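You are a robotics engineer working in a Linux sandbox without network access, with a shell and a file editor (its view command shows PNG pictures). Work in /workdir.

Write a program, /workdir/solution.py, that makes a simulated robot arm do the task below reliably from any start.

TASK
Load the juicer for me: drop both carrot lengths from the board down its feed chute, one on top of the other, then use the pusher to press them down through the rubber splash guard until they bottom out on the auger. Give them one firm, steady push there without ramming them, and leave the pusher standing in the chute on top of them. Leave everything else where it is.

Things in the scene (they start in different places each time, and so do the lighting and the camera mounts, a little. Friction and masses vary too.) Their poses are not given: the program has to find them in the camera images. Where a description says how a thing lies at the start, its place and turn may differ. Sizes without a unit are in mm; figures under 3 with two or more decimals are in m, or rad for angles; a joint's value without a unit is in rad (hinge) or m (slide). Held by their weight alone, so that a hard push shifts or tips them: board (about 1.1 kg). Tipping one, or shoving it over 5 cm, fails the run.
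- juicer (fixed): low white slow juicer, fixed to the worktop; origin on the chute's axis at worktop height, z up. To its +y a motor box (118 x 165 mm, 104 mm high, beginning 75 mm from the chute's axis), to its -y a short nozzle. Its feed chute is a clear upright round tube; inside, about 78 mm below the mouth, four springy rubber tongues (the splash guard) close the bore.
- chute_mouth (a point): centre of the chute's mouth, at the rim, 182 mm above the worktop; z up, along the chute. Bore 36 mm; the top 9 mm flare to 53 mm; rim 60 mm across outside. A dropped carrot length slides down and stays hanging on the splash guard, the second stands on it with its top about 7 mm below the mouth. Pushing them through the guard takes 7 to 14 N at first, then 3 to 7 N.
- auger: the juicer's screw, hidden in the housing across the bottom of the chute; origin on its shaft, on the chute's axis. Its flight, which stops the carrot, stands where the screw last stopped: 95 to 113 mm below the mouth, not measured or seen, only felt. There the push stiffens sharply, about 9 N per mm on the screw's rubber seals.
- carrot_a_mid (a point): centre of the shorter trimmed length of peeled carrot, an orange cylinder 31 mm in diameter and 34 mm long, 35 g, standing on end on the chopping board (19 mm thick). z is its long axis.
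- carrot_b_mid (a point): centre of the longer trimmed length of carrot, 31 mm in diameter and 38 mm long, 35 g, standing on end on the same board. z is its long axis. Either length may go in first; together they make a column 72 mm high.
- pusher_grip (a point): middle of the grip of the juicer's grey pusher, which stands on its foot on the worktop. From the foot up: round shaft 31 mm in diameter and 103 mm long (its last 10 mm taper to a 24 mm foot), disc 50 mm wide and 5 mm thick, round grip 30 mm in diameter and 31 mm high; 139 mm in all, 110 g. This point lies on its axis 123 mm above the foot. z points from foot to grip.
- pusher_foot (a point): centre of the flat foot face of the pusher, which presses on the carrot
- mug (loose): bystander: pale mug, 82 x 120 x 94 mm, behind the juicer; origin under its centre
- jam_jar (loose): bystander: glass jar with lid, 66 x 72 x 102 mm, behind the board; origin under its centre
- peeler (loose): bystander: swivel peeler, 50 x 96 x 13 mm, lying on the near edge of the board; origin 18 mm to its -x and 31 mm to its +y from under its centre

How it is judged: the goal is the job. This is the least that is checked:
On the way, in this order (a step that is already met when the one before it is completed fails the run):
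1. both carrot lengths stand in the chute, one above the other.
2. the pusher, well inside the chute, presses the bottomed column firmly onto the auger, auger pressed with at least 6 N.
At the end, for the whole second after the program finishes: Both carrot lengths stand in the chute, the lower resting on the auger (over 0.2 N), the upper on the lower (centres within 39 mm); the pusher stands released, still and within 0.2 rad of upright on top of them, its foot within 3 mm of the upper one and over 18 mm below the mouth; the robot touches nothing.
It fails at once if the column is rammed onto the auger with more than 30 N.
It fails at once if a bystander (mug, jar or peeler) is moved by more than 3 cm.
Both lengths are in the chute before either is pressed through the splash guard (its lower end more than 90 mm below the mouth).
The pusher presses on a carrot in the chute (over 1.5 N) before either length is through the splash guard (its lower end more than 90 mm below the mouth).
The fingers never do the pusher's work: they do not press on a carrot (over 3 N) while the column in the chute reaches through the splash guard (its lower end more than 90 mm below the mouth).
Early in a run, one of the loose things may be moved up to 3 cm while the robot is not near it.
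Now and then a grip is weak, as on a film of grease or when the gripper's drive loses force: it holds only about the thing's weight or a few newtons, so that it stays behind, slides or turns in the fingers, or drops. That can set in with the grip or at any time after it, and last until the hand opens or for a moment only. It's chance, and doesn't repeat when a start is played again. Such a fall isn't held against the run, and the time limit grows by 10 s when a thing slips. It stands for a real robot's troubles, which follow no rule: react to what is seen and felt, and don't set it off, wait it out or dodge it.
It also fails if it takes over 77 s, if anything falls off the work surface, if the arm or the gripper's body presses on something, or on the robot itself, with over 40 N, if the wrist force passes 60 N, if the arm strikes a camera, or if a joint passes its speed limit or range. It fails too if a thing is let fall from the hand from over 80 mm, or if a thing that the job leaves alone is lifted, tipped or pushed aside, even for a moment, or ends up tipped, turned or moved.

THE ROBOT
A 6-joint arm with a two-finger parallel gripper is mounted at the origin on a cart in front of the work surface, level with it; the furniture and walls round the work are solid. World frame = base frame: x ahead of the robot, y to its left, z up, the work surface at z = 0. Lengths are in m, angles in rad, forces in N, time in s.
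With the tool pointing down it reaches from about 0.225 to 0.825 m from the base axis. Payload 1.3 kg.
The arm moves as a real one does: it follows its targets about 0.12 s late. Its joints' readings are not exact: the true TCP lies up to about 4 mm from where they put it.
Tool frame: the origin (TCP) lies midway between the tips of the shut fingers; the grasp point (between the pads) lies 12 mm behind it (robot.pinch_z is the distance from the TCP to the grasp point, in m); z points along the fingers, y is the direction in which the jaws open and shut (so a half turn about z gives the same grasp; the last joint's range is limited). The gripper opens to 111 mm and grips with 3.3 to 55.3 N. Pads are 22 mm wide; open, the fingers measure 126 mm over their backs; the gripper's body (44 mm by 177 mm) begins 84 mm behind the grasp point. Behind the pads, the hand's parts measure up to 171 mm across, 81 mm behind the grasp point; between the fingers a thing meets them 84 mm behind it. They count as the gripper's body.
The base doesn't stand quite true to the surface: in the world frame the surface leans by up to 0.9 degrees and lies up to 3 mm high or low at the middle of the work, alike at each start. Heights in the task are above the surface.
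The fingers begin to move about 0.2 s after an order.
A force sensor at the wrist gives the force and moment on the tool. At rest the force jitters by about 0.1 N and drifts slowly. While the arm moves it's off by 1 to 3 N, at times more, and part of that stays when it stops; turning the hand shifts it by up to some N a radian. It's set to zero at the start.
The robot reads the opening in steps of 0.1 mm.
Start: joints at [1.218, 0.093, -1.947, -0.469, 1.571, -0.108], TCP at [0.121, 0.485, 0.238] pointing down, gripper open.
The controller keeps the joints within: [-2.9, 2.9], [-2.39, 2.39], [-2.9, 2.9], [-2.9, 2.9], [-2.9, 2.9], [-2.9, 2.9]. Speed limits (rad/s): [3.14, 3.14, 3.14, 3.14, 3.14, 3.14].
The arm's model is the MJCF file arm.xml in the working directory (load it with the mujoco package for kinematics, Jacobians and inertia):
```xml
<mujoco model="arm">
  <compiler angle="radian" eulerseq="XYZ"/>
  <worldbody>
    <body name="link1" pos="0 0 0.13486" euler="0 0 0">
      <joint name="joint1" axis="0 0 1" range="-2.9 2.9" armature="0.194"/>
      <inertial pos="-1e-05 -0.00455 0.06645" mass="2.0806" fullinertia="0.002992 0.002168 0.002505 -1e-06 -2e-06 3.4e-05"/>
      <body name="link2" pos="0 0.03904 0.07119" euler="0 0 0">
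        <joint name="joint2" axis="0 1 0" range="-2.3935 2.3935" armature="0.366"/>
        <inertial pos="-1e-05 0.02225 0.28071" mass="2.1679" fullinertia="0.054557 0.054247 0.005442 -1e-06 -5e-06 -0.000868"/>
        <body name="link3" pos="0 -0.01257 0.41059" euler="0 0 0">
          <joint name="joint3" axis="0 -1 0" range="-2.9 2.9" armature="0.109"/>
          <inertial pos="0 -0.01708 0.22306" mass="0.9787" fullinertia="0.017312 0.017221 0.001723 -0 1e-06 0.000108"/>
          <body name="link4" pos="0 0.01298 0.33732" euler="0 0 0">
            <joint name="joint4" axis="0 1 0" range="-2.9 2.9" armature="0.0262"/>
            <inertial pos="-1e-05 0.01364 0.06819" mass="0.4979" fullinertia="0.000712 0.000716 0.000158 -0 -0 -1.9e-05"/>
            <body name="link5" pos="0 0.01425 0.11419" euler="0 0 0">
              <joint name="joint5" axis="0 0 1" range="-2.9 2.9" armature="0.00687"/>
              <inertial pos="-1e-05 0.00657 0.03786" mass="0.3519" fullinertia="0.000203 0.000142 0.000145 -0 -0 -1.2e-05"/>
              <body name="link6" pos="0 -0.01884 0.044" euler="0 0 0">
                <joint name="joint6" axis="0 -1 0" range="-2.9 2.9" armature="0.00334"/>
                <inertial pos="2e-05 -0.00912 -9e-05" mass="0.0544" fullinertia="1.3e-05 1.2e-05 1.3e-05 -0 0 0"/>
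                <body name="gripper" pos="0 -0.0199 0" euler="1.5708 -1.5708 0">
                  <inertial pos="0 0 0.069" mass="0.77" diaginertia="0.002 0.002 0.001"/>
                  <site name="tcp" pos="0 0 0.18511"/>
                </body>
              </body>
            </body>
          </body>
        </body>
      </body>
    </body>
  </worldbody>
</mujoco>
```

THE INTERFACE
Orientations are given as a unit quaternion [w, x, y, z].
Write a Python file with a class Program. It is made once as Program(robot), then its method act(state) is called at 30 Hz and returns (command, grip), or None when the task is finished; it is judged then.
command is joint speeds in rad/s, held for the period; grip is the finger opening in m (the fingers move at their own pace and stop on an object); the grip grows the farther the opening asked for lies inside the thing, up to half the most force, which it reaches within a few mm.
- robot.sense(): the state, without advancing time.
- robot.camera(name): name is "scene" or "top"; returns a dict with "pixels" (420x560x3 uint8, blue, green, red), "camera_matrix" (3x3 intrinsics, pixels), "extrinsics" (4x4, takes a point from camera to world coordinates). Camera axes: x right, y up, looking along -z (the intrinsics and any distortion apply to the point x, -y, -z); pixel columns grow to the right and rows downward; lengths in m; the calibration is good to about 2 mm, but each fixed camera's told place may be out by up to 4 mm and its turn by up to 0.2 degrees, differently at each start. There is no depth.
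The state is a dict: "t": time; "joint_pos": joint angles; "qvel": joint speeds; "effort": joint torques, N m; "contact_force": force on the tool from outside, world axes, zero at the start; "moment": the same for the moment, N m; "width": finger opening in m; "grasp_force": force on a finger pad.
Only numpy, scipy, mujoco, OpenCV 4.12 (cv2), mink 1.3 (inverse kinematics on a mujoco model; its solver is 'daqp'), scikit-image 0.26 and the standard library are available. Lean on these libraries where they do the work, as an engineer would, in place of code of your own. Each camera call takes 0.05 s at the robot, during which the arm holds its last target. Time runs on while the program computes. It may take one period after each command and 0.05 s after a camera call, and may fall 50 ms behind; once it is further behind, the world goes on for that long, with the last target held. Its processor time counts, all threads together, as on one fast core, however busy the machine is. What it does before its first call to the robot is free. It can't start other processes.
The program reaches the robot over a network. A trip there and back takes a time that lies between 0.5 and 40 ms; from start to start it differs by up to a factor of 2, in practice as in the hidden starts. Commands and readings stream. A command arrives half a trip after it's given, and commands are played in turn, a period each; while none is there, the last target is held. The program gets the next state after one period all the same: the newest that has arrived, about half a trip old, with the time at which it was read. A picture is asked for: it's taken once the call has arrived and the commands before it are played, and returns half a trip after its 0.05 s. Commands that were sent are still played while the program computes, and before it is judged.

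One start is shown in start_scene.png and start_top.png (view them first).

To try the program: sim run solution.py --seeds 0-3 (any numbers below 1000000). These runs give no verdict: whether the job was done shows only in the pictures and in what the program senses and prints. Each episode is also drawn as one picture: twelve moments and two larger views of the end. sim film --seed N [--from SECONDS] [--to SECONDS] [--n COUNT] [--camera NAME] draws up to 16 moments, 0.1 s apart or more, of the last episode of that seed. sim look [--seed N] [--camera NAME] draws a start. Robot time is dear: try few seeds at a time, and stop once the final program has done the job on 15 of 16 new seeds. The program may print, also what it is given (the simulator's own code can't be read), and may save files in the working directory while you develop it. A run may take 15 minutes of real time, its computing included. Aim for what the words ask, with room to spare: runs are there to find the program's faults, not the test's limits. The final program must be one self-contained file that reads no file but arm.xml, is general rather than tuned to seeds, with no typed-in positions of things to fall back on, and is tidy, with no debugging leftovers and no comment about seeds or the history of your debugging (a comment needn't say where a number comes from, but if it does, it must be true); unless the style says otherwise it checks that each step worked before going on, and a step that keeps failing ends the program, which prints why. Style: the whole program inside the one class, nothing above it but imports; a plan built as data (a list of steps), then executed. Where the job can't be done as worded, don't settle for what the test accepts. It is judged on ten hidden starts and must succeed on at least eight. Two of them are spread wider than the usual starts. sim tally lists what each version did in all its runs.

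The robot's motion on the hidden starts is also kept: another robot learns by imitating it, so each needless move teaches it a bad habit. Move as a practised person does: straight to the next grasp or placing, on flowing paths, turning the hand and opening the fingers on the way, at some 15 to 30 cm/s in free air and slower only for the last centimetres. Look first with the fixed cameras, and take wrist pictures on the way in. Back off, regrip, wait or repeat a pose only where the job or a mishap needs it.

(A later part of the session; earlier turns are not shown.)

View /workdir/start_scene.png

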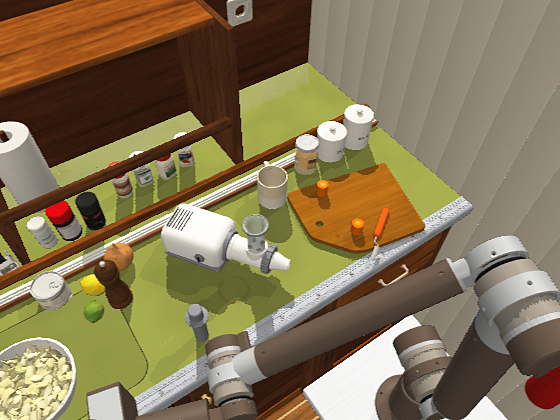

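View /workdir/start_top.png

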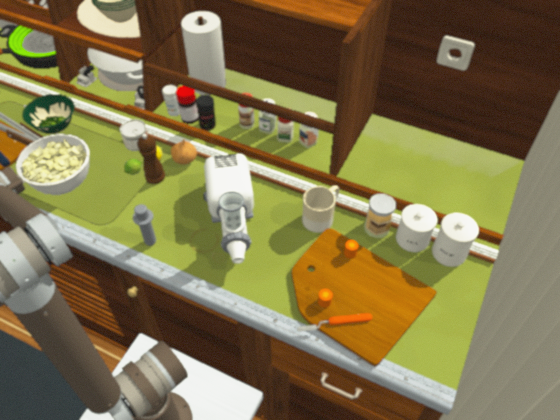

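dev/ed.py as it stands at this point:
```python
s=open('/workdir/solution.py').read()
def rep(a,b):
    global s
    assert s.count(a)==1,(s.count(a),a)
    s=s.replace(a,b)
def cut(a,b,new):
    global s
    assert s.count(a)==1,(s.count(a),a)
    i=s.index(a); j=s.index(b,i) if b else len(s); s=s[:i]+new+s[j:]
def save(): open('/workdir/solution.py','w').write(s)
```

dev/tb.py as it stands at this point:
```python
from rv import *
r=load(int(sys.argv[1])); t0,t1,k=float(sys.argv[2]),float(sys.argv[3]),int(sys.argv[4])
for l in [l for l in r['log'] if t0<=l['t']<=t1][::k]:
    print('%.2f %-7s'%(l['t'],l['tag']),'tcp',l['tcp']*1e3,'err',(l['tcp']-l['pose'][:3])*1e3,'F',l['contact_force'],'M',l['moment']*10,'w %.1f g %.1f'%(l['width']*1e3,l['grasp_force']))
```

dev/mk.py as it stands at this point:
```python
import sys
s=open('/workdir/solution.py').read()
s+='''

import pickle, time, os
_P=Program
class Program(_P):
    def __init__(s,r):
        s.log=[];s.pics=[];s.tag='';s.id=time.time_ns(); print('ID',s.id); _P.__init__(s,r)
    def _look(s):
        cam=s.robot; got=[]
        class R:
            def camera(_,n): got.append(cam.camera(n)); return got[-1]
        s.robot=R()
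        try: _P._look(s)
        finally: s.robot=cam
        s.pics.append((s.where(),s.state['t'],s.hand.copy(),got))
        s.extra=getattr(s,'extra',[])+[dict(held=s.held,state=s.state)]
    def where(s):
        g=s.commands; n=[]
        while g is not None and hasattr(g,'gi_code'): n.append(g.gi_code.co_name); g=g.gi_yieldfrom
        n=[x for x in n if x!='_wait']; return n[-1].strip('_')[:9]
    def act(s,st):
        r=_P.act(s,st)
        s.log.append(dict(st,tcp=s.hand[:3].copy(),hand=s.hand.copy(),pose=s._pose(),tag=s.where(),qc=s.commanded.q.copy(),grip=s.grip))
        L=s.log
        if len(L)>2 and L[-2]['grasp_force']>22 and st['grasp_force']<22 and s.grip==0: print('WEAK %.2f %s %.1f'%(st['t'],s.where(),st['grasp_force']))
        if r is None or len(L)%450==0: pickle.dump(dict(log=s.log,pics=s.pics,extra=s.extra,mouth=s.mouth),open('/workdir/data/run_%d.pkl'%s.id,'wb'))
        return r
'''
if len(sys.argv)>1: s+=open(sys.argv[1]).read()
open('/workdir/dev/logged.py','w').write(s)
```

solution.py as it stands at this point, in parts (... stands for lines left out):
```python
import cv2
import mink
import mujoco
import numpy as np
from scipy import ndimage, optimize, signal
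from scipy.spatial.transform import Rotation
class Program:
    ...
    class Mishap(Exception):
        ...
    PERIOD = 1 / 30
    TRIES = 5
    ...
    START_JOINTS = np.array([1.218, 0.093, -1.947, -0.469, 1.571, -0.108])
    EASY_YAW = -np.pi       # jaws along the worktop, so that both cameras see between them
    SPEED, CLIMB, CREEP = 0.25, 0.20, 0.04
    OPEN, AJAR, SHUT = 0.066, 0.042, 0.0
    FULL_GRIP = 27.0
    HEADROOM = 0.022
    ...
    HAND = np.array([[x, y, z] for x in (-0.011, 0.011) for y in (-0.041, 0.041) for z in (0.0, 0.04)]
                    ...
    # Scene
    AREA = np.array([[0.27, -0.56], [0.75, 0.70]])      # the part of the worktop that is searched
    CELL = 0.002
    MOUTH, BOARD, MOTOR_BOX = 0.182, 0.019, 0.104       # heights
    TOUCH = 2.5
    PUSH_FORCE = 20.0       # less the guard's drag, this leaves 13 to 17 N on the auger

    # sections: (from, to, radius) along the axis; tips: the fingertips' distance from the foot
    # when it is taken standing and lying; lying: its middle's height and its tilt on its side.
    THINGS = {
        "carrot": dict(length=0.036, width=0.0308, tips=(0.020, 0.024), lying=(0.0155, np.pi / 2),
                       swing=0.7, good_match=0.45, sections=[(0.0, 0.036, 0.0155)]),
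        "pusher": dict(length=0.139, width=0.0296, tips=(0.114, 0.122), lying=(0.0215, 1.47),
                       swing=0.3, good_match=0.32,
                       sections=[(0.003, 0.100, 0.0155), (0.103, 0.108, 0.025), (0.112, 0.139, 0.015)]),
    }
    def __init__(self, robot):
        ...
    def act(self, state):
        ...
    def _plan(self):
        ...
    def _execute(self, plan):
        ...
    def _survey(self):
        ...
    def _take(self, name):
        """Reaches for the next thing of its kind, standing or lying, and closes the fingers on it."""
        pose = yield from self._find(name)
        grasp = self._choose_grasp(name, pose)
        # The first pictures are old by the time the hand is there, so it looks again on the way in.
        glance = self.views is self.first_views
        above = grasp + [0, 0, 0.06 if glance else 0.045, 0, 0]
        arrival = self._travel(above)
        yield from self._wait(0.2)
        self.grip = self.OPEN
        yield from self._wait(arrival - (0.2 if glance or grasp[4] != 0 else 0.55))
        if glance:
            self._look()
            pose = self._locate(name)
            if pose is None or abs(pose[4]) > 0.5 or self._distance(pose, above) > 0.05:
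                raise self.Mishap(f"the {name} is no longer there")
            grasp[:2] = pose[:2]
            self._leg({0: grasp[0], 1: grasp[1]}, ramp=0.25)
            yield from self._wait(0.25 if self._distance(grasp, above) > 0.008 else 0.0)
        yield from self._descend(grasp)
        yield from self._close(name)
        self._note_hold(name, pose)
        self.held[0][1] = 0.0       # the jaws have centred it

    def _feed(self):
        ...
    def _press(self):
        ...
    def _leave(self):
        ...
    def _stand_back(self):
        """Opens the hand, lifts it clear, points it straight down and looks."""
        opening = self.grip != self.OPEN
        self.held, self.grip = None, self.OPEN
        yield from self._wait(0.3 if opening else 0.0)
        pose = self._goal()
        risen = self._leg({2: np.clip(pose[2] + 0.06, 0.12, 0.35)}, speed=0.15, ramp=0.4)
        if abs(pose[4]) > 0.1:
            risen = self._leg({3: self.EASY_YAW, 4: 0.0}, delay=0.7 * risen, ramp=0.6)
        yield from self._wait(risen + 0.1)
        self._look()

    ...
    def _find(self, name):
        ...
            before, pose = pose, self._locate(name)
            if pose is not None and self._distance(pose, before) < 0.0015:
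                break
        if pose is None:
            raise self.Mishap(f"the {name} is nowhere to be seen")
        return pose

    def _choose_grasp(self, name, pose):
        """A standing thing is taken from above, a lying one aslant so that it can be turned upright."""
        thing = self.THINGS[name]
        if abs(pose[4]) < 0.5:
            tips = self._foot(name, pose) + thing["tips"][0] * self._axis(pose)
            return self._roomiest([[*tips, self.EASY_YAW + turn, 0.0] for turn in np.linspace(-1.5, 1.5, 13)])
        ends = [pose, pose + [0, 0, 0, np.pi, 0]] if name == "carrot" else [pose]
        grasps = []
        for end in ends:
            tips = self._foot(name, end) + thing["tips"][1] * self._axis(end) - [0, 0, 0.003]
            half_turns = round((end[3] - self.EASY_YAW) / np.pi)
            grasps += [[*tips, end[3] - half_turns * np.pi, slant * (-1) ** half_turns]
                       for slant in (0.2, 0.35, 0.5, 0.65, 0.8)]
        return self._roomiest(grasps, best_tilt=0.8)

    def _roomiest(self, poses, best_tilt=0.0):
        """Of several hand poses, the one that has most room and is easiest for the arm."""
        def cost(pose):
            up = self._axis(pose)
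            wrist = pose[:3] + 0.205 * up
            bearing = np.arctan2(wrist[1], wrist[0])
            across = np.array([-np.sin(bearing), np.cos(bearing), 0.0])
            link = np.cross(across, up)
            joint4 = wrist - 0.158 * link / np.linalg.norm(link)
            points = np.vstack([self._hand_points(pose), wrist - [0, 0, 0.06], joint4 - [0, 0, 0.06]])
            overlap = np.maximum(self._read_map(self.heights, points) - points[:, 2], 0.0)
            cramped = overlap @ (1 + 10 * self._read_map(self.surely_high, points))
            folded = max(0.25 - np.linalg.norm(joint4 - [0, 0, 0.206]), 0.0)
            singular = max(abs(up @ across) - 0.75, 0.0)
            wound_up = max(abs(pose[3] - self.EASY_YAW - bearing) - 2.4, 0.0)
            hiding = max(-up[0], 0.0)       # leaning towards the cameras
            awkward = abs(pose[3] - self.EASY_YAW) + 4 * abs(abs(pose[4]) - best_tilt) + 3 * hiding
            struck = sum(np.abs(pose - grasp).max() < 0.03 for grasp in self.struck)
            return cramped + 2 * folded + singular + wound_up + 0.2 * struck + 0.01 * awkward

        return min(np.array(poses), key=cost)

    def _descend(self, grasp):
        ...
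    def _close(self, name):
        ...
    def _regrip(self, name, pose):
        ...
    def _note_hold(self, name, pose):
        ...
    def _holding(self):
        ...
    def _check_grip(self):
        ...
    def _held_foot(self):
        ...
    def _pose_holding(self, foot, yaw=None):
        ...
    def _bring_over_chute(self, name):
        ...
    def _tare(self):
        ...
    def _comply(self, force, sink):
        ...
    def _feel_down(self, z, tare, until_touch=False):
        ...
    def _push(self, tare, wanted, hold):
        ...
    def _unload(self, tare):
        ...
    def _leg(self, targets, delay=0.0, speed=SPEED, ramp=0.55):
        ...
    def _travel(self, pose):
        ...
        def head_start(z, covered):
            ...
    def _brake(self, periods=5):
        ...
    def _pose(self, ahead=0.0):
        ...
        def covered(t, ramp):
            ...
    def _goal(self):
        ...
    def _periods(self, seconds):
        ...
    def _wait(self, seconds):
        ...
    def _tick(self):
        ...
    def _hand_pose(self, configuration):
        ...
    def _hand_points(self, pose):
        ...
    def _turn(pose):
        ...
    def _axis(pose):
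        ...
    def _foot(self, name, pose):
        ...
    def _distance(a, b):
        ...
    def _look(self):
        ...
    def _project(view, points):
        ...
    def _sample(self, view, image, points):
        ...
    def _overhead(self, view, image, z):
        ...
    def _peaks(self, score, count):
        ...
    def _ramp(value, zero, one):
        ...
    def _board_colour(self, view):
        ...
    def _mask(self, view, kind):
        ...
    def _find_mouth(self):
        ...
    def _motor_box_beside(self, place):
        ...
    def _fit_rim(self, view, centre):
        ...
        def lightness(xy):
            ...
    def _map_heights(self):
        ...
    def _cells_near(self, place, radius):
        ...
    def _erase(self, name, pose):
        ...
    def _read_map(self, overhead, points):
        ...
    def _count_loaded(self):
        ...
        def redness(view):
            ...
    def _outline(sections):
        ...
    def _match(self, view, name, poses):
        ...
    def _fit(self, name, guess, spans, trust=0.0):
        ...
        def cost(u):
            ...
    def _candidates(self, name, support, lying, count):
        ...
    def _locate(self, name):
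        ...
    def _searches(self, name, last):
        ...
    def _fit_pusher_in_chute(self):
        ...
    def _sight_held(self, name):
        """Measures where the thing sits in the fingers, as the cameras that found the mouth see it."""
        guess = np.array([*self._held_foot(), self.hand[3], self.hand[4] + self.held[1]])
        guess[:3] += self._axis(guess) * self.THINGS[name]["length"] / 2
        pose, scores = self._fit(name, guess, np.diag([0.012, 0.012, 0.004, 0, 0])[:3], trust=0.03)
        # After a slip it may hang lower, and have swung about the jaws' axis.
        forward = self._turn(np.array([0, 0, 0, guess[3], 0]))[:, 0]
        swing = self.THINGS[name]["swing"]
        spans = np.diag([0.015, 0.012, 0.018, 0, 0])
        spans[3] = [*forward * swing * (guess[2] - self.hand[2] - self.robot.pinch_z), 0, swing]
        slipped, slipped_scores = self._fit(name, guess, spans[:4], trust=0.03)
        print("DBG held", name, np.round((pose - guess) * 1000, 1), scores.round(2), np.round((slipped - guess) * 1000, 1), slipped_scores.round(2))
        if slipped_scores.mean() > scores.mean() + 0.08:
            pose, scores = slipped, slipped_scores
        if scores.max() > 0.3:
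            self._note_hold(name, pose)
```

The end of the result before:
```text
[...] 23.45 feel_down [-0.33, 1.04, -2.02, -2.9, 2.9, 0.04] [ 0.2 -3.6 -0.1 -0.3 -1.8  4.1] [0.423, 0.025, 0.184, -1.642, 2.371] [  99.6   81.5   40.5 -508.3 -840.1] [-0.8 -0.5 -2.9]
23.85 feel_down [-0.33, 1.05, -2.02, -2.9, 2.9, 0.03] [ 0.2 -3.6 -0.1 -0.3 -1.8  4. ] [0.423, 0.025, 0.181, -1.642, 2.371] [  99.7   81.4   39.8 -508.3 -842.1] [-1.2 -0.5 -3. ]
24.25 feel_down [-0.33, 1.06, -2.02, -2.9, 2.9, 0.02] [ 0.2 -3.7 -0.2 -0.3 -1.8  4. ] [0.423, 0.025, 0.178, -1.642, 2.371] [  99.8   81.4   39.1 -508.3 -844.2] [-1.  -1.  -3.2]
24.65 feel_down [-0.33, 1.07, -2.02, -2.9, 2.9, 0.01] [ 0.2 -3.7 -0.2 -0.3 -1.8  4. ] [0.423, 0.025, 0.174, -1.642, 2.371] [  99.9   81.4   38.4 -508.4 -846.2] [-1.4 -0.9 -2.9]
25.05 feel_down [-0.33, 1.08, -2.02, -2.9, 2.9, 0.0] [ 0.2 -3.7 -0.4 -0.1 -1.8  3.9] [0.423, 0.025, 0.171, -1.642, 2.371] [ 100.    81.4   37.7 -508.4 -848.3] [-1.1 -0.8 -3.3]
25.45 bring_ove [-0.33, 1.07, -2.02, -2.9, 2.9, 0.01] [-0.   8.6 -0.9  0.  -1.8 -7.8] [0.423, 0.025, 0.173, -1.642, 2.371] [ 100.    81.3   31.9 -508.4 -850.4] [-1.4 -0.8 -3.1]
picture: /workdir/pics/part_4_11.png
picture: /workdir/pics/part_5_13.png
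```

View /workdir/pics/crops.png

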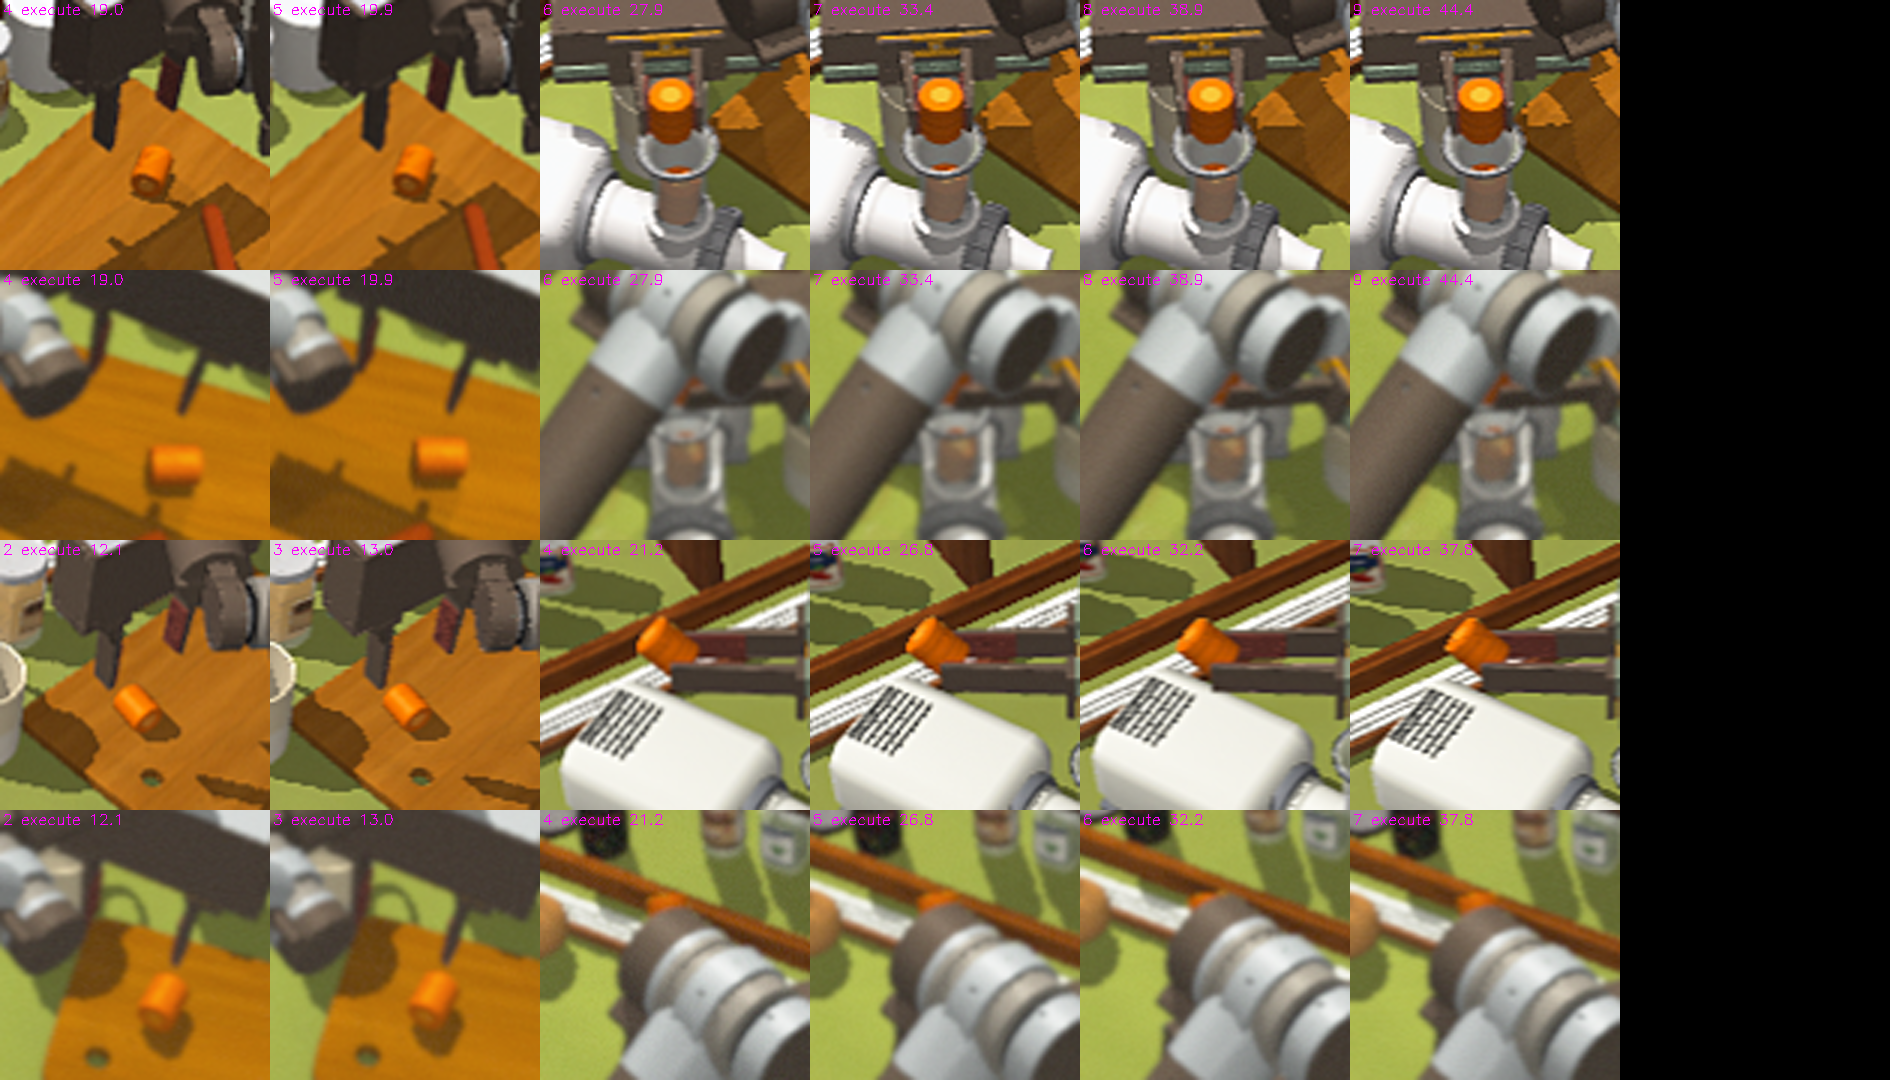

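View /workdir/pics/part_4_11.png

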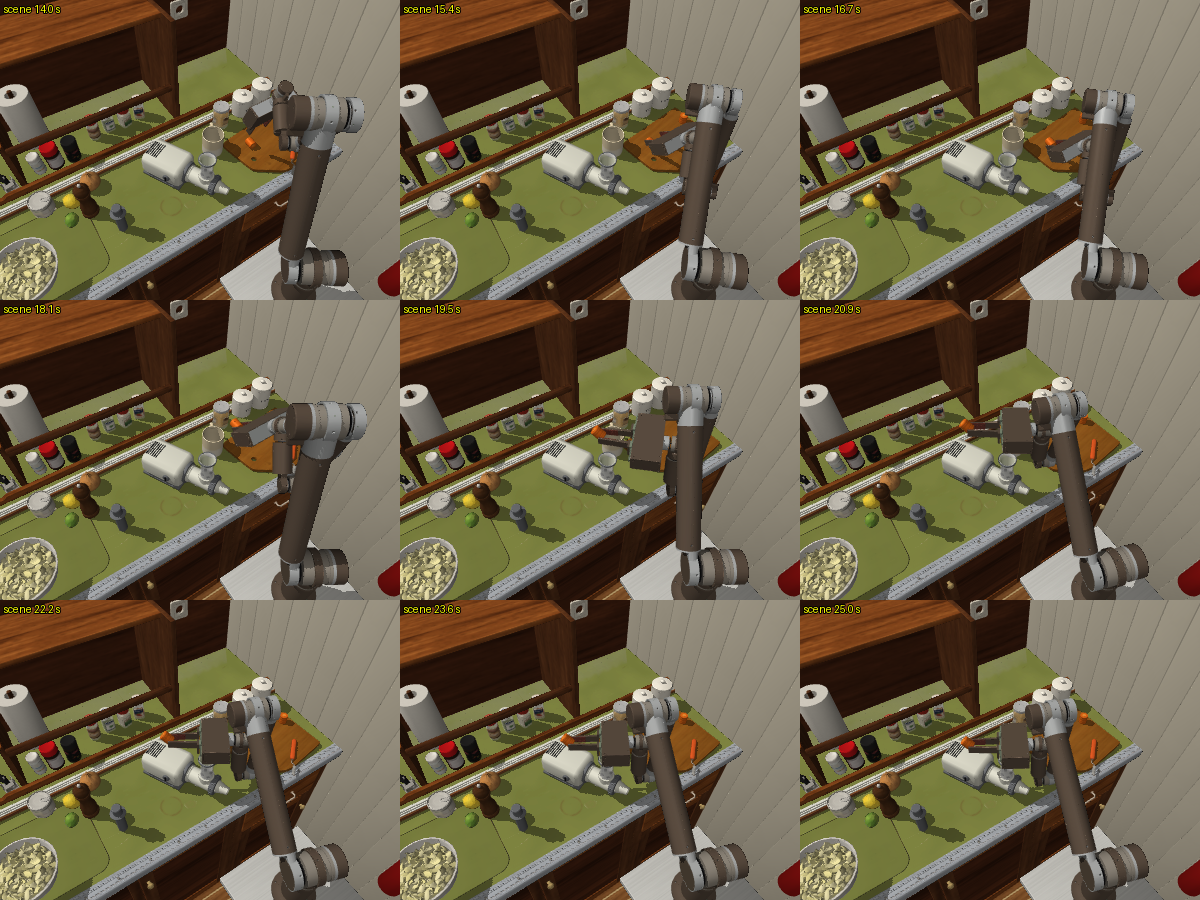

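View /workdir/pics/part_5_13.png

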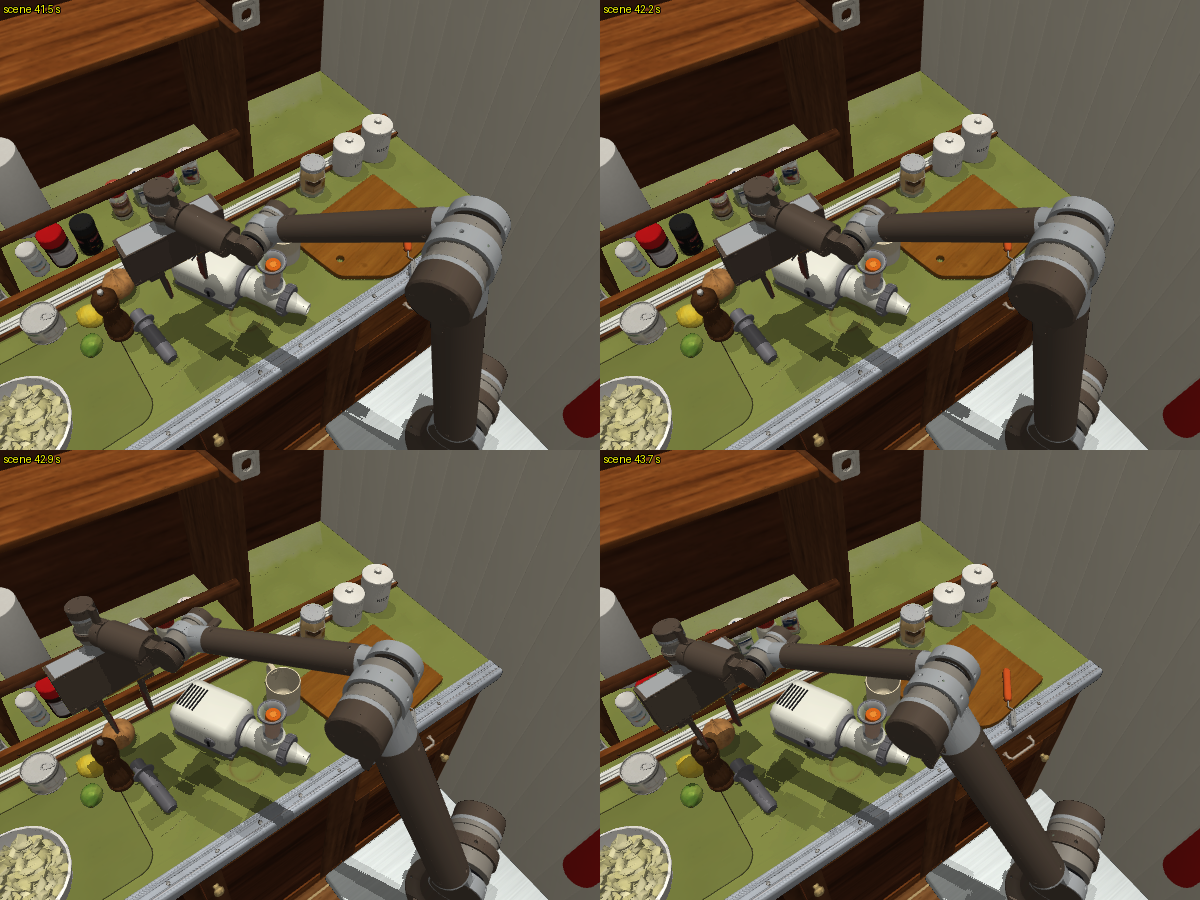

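```bash
cd /workdir/dev; python - <<'E'
from ed import rep,cut,save
cut("    def _choose_grasp(","        def cost(pose):",'''    def _choose_grasp(self, name, pose):
        """A standing thing is taken from above, a lying one aslant so that it can be turned upright."""
        thing = self.THINGS[name]
        if pose[4] < 0.5:
            tips = self._foot(name, pose) + thing["standing_grasp"] * self._axis(pose)
            return self._roomiest([[*tips, self.EASY_YAW + turn, 0.0] for turn in np.linspace(-1.5, 1.5, 13)])
        ends = [pose, pose + [0, 0, 0, np.pi, 0]] if name == "carrot" else [pose]
        grasps = []
        for end in ends:
            half_turns = round((end[3] - self.EASY_YAW) / np.pi)
            for along, slant in thing["lying_grasps"]:
                tips = self._foot(name, end) + along * self._axis(end) - [0, 0, 0.003]
                grasps.append([*tips, end[3] - half_turns * np.pi, slant * (-1) ** half_turns])
        return self._roomiest(grasps, best_tilt=0.8)

    def _overlap(self, points):
        """How far each point lies below the height map."""
        return np.maximum(self._read_map(self.heights, points) - points[:, 2], 0.0)

    def _roomiest(self, poses, best_tilt=0.0):
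        """Of several hand poses, the one that has most room and is easiest for the arm."""
''')
rep("overlap = np.maximum(self._read_map(self.heights, points) - points[:, 2], 0.0)\n            cramped = overlap @","cramped = self._overlap(points) @")
cut("    # sections: (from, to","    def __init__",'''    # sections: cylinders (from, to, radius) along the axis, from the foot
    # width: the fingers' opening when they hold it
    # standing_grasp: the fingertips' distance from the foot; lying_grasps: that and the hand's slant
    # lying: its middle's height and its tilt when it is on its side
    # swing: how far it may have turned in the fingers; good_match: the least outline match that counts
    THINGS = {
        "carrot": dict(length=0.036, sections=[(0.0, 0.036, 0.0155)], width=0.0308, standing_grasp=0.020,
                       lying_grasps=[(0.024, 0.8), (0.024, 0.65), (0.024, 0.5), (0.024, 0.3)],
                       lying=(0.0155, np.pi / 2), swing=0.7, good_match=0.45),
        "pusher": dict(length=0.139, sections=[(0.003, 0.1, 0.0155), (0.103, 0.108, 0.025), (0.112, 0.139, 0.015)],
                       width=0.0298, standing_grasp=0.114,
                       lying_grasps=[(0.122, 0.8), (0.122, 0.65), (0.122, 0.5), (0.122, 0.3), (0.072, 0.25)],
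                       lying=(0.0215, 1.47), swing=0.3, good_match=0.32),
    }

''')
rep("        above = grasp + [0, 0, 0.06 if glance else 0.045, 0, 0]\n","        above = grasp.copy()\n        above[2] += max(0.06 if glance else 0.045, self._overlap(self._hand_points(grasp)).max() + 0.015)\n")
rep('''        self._note_hold(name, pose)
        self.held[0][1]''','''        if self._axis(pose) @ self._axis(grasp) < 0:
            pose = pose + [0, 0, 0, np.pi, 0]       # a lying carrot, taken by its other end
        self._note_hold(name, pose)
        self.held[0][1]''')
cut("        risen = self._leg({2: np.clip(pose[2] + 0.06","            risen = self._leg({3","""        tilted = abs(pose[4]) > 0.1
        risen = self._leg({2: np.clip(pose[2] + (0.1 if tilted else 0.06), 0.12, 0.36)}, speed=0.15, ramp=0.4)
        if tilted:
""")
rep("abs(pose[4]) > 0.5 or self._distance(pose, above)","pose[4] > 0.5 or self._distance(pose, above)")
save()
E
cd ..; python dev/mk.py dev/inj.py; sim run dev/logged.py --seeds 9,11,13,14 | grep -vE "DBG (mouth|all|locate|count)" | cut -c1-200
```

```text
seed 9: ran (65.69 s, 2.92 s of it while the program computed)
  peaks (forces smoothed over 0.04 s; joint_speed as a share of its limit): {'wrist_N': 22.81, 'joint_speed': 0.64}
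  printed:
    ID 1799222877491062578
    INJECT carrot 8.2417
    8.7 s, feed the first carrot: injected drop
    DBG held carrot [ 0.6  2.8 -2.   0.   0. ] [0.64 0.69] [ 1.   2.6 -2.9  0.   7.1] [0.65 0.69]
    WEAK 28.96 brake 11.6
    30.2 s, feed the second carrot: the grip went weak; gripped again
    DBG held carrot [-3.7  1.4  1.8  0.   0. ] [0.84 0.55] [-5.9  2.8  5.5  0.  38.1] [0.84 0.58]
    INJECT pusher 40.4333
    40.9 s, press: injected drop
    DBG in chute [ 0.4342  0.0353  0.228  -2.2836  0.2171] 0.021881169754409818 [ 0.12 -0.13]
    DBG held pusher [0.8 3.5 0.3 0.  0. ] [0.32 0.53] [ 0.   3.7  2.8  0.  16.6] [0.31 0.55]
    DBG in chute [ 0.4446  0.0459  0.2228 -1.0624  0.0143] 0.02868910007675954 [0.35 0.41]
    Done: the carrots are on the auger and the pusher stands on them.
seed 11: ran (77.55 s, 3.32 s of it while the program computed)
  peaks (forces smoothed over 0.04 s; joint_speed as a share of its limit): {'wrist_N': 18.8, 'joint_speed': 0.61}
  printed:
    ID 1799222877395297578
    WEAK 5.89 brake 8.7
    7.2 s, feed the first carrot: the grip went weak; gripped again
    DBG held carrot [-1.9  1.   1.2  0.   0. ] [0.5  0.63] [-2.1  0.9  1.4  0.  89.2] [0.53 0.64]
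    INJECT carrot 17.625
    18.1 s, feed the second carrot: injected drop
    DBG held carrot [-3.3 -1.5  1.   0.   0. ] [0.91 0.55] [-3.4 -1.4  1.1  0.  23.7] [0.92 0.55]
    INJECT pusher 40.5167
    41.0 s, press: injected drop
    DBG in chute [ 0.4284  0.021   0.2432 -0.6487  0.0487] 0.008223016740110334 [ 0.12 -0.12]
    51.1 s, press: it slipped out of the fingers
    DBG in chute [0.4292 0.0314 0.2158 1.1739 0.1298] 0.03513083050979571 [ 0.12 -0.08]
    WEAK 60.47 brake 12.1
    61.8 s, press: the grip went weak; gripped again
    DBG held pusher [-3.4 -0.1 -0.3  0.   0. ] [0.18 0.56] [-3.3 -0.  -0.5  0.  -0.5] [0.18 0.56]
    DBG in chute [ 0.4256  0.0224  0.2103 -1.6936  0.0101] 0.041166332071111644 [0.36 0.41]
    Done: the carrots are on the auger and the pusher stands on them.
seed 13: stopped at 77.00 s: out of time (77.0 s, 12.38 s of it while the program computed)
  peaks (forces smoothed over 0.04 s; joint_speed as a share of its limit): {'wrist_N': 2.27, 'joint_speed': 0.57}
  printed:
    ID 1799222877446350935
    INJECT carrot 8.2417
    8.7 s, feed the first carrot: injected drop
    DBG held carrot [1.9 2.7 0.3 0.  0. ] [0.   0.73] [  1.2   2.3   0.7   0.  -55.3] [0.   0.73]
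    DBG held carrot [-3.5  0.7  1.9  0.   0. ] [0.83 0.4 ] [-4.7  1.1  3.6  0.  10.4] [0.84 0.43]
    INJECT pusher 38.375
    38.9 s, press: injected drop
    DBG in chute [ 0.4359  0.0875  0.2514 -0.6694  0.2166] -0.0014833273671285008 [0.2  0.03]
    DBG in chute [ 0.4292  0.0849  0.2383 -1.1678  0.1855] 0.012030022888628089 [0.16 0.03]
    46.5 s, take the pusher: the pusher is nowhere to be seen
    DBG in chute [ 0.4255  0.0873  0.2486 -1.4257  0.1386] 0.002256553267822592 [ 0.16 -0.08]
    DBG in chute [ 0.4211  0.0893  0.2418 -1.9548  0.116 ] 0.009269167575774895 [ 0.14 -0.14]
    DBG in chute [ 0.4197  0.091   0.2289 -2.2185  0.1056] 0.0222456438767987 [ 0.14 -0.17]
    DBG in chute [ 0.4199  0.0914  0.2286 -2.232   0.0987] 0.022533536275243238 [ 0.13 -0.17]
    64.0 s, take the pusher: the fingers closed to 0 mm on the pusher
    DBG in chute [ 0.4271  0.0863  0.2473 -1.2966  0.1564] 0.0033905753537034344 [ 0.16 -0.05]
    DBG in chute [ 0.4263  0.0868  0.2488 -1.3591  0.1476] 0.0019374258838570357 [ 0.16 -0.07]
    74.4 s, take the pusher: the fingers closed to 0 mm on the pusher
seed 14: stopped at 7.81 s: joint 6 passed its speed limit (7.81 s, 0.27 s of it while the program computed)
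  peaks (forces smoothed over 0.04 s; joint_speed as a share of its limit): {'wrist_N': 11.75, 'joint_speed': 1.16}
  printed:
    ID 1799222877949612622
seed 9 drawn, picture: /workdir/pics/film_34_9.png
seed 11 drawn, picture: /workdir/pics/film_34_11.png
seed 13 drawn, picture: /workdir/pics/film_34_13.png
seed 14 drawn, picture: /workdir/pics/film_34_14.png
4 run
```

```bash
cd /workdir; sim film --seed 14 --from 5.5 --to 7.8 --n 6;  sim film --seed 11 --from 45 --to 53 --n 12; sim film --seed 13 --from 38 --to 64 --n 6
```

View /workdir/pics/part_6_14.png

View /workdir/pics/part_7_11.png

View /workdir/pics/part_8_13.png

```text
picture: /workdir/pics/part_6_14.png
picture: /workdir/pics/part_7_11.png
picture: /workdir/pics/part_8_13.png
```

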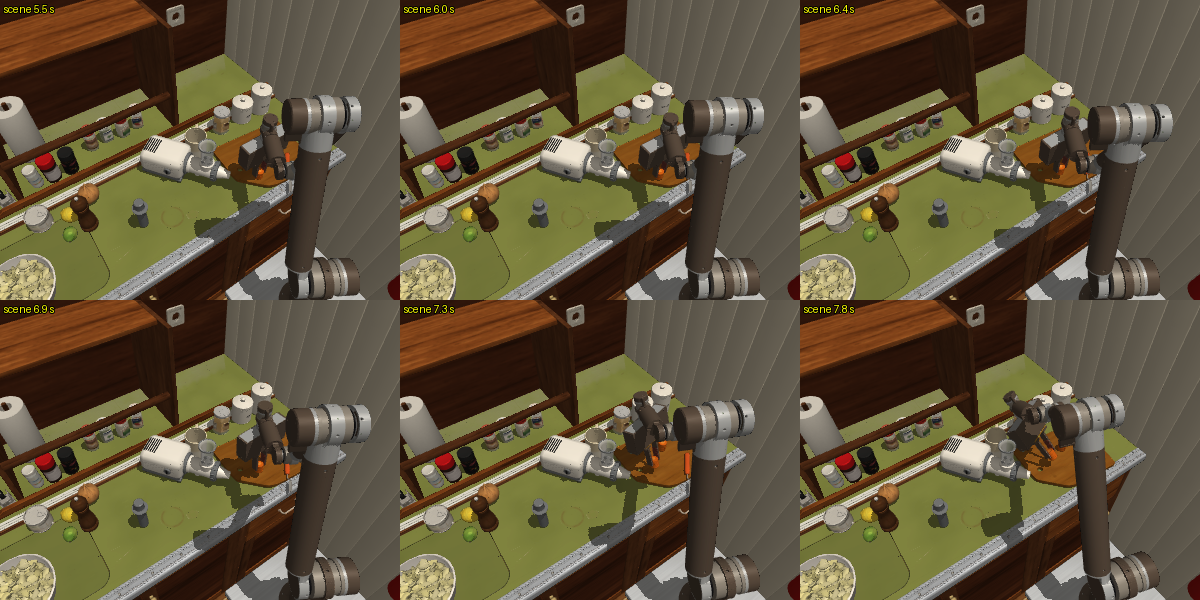

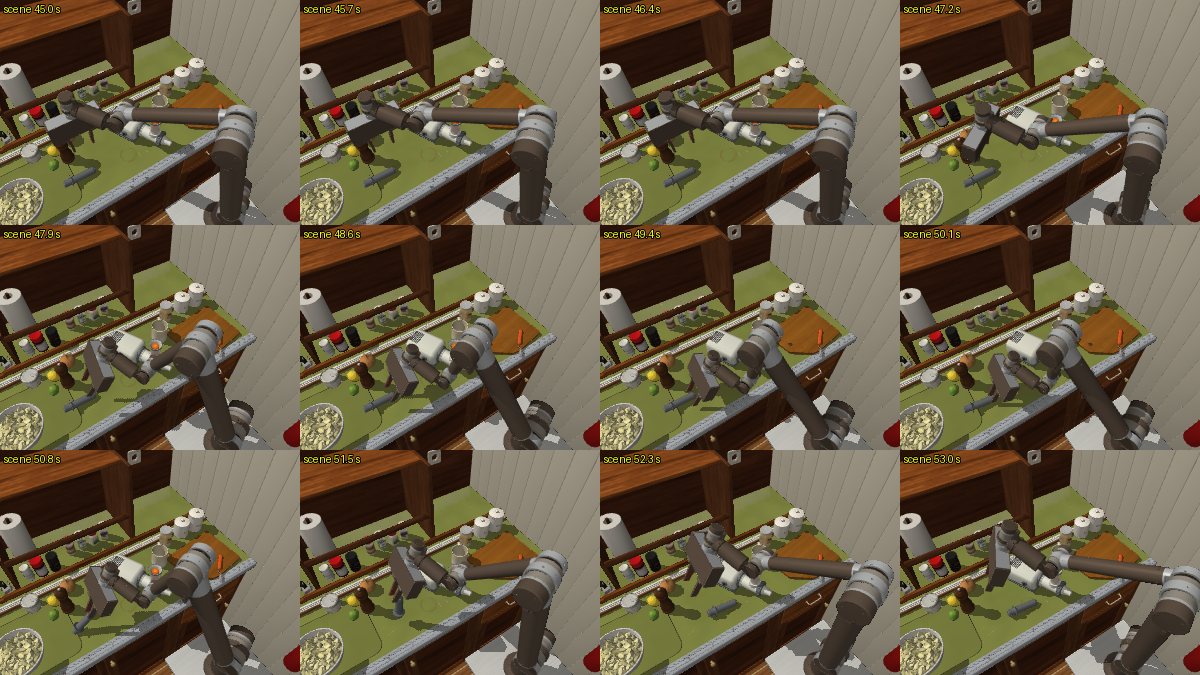

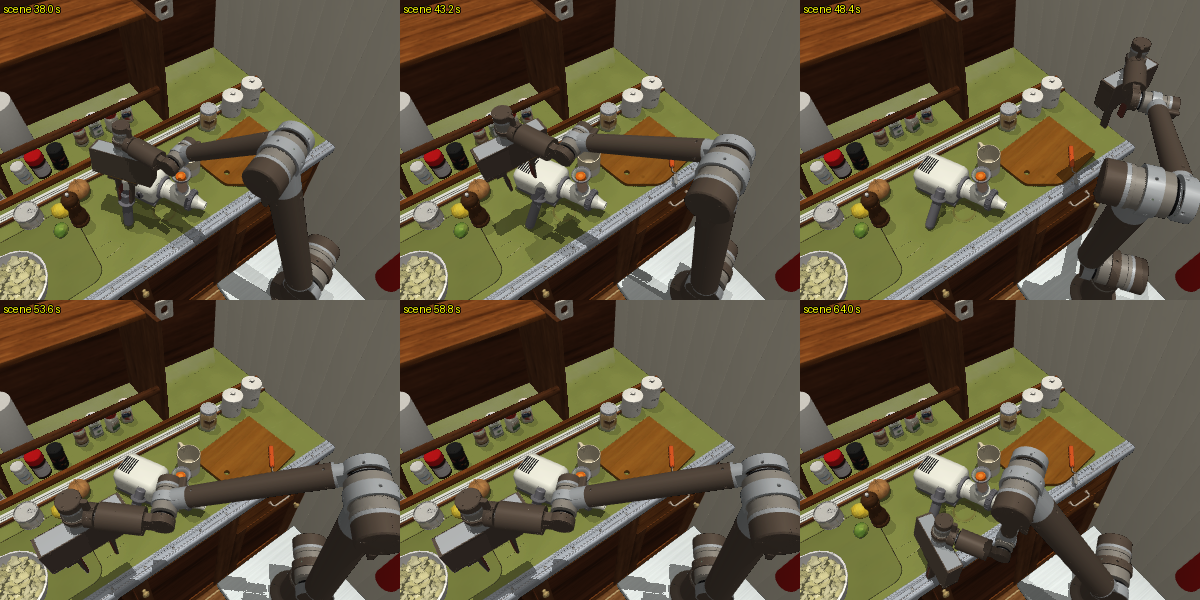

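```bash
cd /workdir; python dev/tb.py 395297578 49.7 51.3 1 | cut -c1-140
```

```text
49.73 close   tcp [435.9 341.9  23.4] err [-1.1 -0.4 -0.4] F [-0.1 -0.9 -0.4] M [-3.   0.2  0. ] w 65.3 g 0.0
49.76 close   tcp [435.9 342.   23.4] err [-1.1 -0.4 -0.4] F [-0.  -0.9 -0.5] M [-3.   0.2  0. ] w 62.6 g 0.0
49.79 close   tcp [436.  341.9  23.3] err [-1.  -0.5 -0.5] F [ 0.1 -1.1 -0.3] M [-3.3 -0.2 -0.2] w 58.5 g 0.1
49.83 close   tcp [436.  341.8  23.4] err [-0.9 -0.5 -0.4] F [ 0.1 -0.9 -0.3] M [-3.1 -0.2 -0.1] w 53.7 g 0.1
49.86 close   tcp [436.1 341.8  23.4] err [-0.9 -0.5 -0.4] F [ 0.2 -1.  -0.3] M [-3.2 -0.2 -0.2] w 48.7 g 0.1
49.89 close   tcp [435.9 341.9  23.4] err [-1.1 -0.4 -0.4] F [-0.  -1.  -0.4] M [-3.1  0.1 -0.1] w 43.6 g 0.1
49.92 close   tcp [435.9 342.   23.4] err [-1.1 -0.3 -0.4] F [ 0.2 -0.8 -0.5] M [-3.   0.  -0.1] w 38.4 g 0.1
49.96 close   tcp [436.  341.9  23.5] err [-1.  -0.4 -0.3] F [-0.  -1.2 -0.3] M [-3.  -0.1 -0.1] w 33.1 g 0.1
49.99 bring_ove tcp [436.1 342.   23.5] err [-0.9 -0.3 -0.3] F [-0.1 -1.1 -0.6] M [-3.1  0.4  0.2] w 28.1 g 25.0
50.02 bring_ove tcp [436.1 342.1  23.5] err [-0.8 -0.2 -0.5] F [-0.3 -0.7 -0.4] M [-3.1  0.4  0.2] w 27.3 g 26.9
50.06 bring_ove tcp [436.2 342.2  23.6] err [-0.8 -0.1 -0.9] F [-0.1 -0.9 -0.8] M [-3.   0.6  0.3] w 27.2 g 26.9
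50.09 bring_ove tcp [436.3 342.2  23.6] err [-0.7 -0.1 -1.8] F [ 0.  -0.9 -0.6] M [-3.1  0.5  0.3] w 27.2 g 26.9
50.12 bring_ove tcp [436.3 342.2  23.6] err [-0.6 -0.1 -3.2] F [-0.2 -1.1 -0.8] M [-3.2  0.6  0.3] w 27.2 g 26.9
50.16 bring_ove tcp [436.4 342.3  23.7] err [-0.6 -0.  -5.2] F [ 0.  -0.7 -0.7] M [-3.   0.5  0.3] w 27.2 g 26.9
50.19 bring_ove tcp [436.4 342.3  23.7] err [-0.5 -0.  -7.8] F [-0.  -0.9 -0.7] M [-3.   0.5  0.4] w 27.2 g 26.9
50.23 bring_ove tcp [436.4 342.3  23.7] err [ -0.6  -0.  -11.2] F [-0.1 -1.  -0.3] M [-2.8  0.2  0. ] w 27.2 g 26.9
50.26 bring_ove tcp [436.1 342.2  23.4] err [ -0.9  -0.2 -15.5] F [ 1.3 -0.9 -0.6] M [-2.2 -0.6 -0.4] w 27.2 g 26.9
50.29 bring_ove tcp [435.6 341.7  23.8] err [ -1.4  -0.6 -19.8] F [ 0.4 -1.2 -1.3] M [-3.5  0.3  0. ] w 27.2 g 26.8
50.33 bring_ove tcp [435.5 341.8  25.5] err [ -1.5  -0.5 -23.3] F [-0.3 -1.5 -1.5] M [-3.4  0.5  0.2] w 27.2 g 26.8
50.36 bring_ove tcp [435.7 341.9  28.5] err [ -1.2  -0.4 -26. ] F [ 0.3 -1.2 -1.1] M [-3.5  0.3  0.1] w 27.2 g 26.7
50.39 bring_ove tcp [436.  342.   32.3] err [ -0.9  -0.4 -28.4] F [-0.6 -1.7 -1.6] M [-3.9  0.4  0.2] w 27.2 g 26.7
50.42 bring_ove tcp [436.4 342.   36.6] err [ -0.6  -0.4 -30.6] F [ 0.2 -1.2 -1.2] M [-4.   0.1 -0.1] w 27.2 g 26.3
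50.46 bring_ove tcp [436.5 342.1  41.3] err [ -0.5  -0.3 -32.4] F [ 0.5 -1.2 -1.9] M [-3.7  0.2  0.1] w 27.1 g 26.2
50.49 bring_ove tcp [436.5 342.2  46.6] err [ -0.5  -0.1 -33.8] F [ 1.5 -1.4 -2.1] M [-3.6  0.1 -0. ] w 26.8 g 26.0
50.52 bring_ove tcp [436.5 342.2  52.3] err [ -0.5  -0.2 -34.8] F [1.6 0.  0.4] M [-3.6  0.1 -0. ] w 26.7 g 26.1
50.56 bring_ove tcp [436.3 342.   58.2] err [ -0.6  -0.3 -35.6] F [ 0.8 -0.4 -0.3] M [-3.7  0.1 -0.1] w 26.5 g 26.2
50.59 bring_ove tcp [436.  341.9  64.2] err [ -0.9  -0.5 -36.2] F [ 0.4 -1.5 -1.1] M [-4.   0.2  0. ] w 26.3 g 26.0
50.62 bring_ove tcp [435.7 341.9  70.5] err [ -1.2  -0.4 -36.6] F [-1.1 -0.9 -0.6] M [-3.7  0.5  0.3] w 26.1 g 25.7
50.66 bring_ove tcp [435.7 341.8  76.9] err [ -1.2  -0.6 -36.9] F [ 1.  -1.1 -1.4] M [-4.1  0.2 -0.1] w 26.0 g 25.5
50.69 bring_ove tcp [435.8 341.8  83.6] err [ -1.2  -0.5 -36.8] F [ 1.4  0.1 -0.7] M [-3.7  0.3  0.1] w 25.7 g 25.5
50.73 bring_ove tcp [435.8 341.8  90.2] err [ -1.1  -0.5 -36.9] F [ 0.9 -1.9 -1.4] M [-4.  -0.  -0.2] w 25.6 g 25.4
50.76 bring_ove tcp [435.8 341.8  96.9] err [ -1.2  -0.2 -36.9] F [-0.7 -0.9 -2.3] M [-3.8  0.4  0. ] w 25.3 g 25.3
50.79 bring_ove tcp [435.7 341.8 103.5] err [ -1.2   0.5 -37. ] F [-0.7 -1.3 -1.7] M [-3.9  0.3  0.1] w 24.9 g 24.6
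50.83 bring_ove tcp [435.7 341.7 110. ] err [ -1.1   1.4 -37.1] F [-0.3 -1.  -3.1] M [-4.2  0.1 -0. ] w 24.8 g 24.5
50.86 bring_ove tcp [435.6 341.7 116.6] err [ -1.2   3.1 -37.2] F [-0.9 -1.7 -1.5] M [-3.9  0.4  0. ] w 24.6 g 24.2
50.89 bring_ove tcp [435.4 341.7 123.3] err [ -1.3   5.4 -37.2] F [-0.9 -0.8 -0.7] M [-4.   0.3 -0. ] w 24.3 g 23.9
50.92 bring_ove tcp [435.2 341.4 129.9] err [ -1.4   8.2 -37.3] F [-0.1 -0.6 -1.2] M [-3.9  0.2 -0.1] w 23.9 g 23.4
50.96 bring_ove tcp [434.8 340.9 136.4] err [ -1.6  11.5 -37.4] F [-0.  -2.2 -2.3] M [-3.8  0.  -0. ] w 23.4 g 23.0
50.99 bring_ove tcp [434.3 340.2 143. ] err [ -1.9  15.3 -37.4] F [ 1.3 -2.3 -1.9] M [-3.8  0.1  0. ] w 22.7 g 22.9
51.02 bring_ove tcp [433.5 339.1 149.6] err [ -2.4  19.5 -37.5] F [ 2.  -0.9 -3.7] M [-3.9  0.1 -0. ] w 22.2 g 22.7
51.06 brake   tcp [432.6 337.6 156.2] err [ -3.1  22.4 -36.4] F [ 2.2 -0.7 -2.6] M [-4.2  0.1 -0. ] w 21.8 g 22.6
51.09 brake   tcp [431.5 335.7 162.9] err [ -4.1  24.1 -34.2] F [ 1.6 -0.1 -2.6] M [-3.6  0.4  0.2] w 21.3 g 22.4
51.12 brake   tcp [431.  332.3 169.7] err [ -4.5  23.4 -30.8] F [-1.2  0.1 -2.4] M [-3.2  1.4  0.6] w 21.1 g 22.4
51.16 brake   tcp [431.7 327.3 176.1] err [ -3.7  20.1 -26.6] F [-1.1 -0.9 -1.1] M [-4.3  0.1 -0.1] w 21.1 g 22.5
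51.19 brake   tcp [432.3 322.8 182.5] err [ -3.   16.5 -21.3] F [-1.4 -0.9 -0.6] M [-3.5  0.4  0.1] w 21.1 g 22.6
51.23 stand_bac tcp [433.1 318.3 188.1] err [ -2.2  12.  -15.7] F [-1.6 -0.7 -0.4] M [-3.6  0.3  0. ] w 21.1 g 22.6
51.26 stand_bac tcp [434.  314.1 192.6] err [ -1.3   7.7 -11.2] F [-0.6 -0.2 -0.8] M [-3.6  0.3  0.1] w 21.1 g 22.5
51.29 stand_bac tcp [435.1 310.  195.8] err [-0.2  3.7 -7.9] F [ 0.6 -2.1 -0.5] M [-4.2  0.2 -0.1] w 21.1 g 22.5
```

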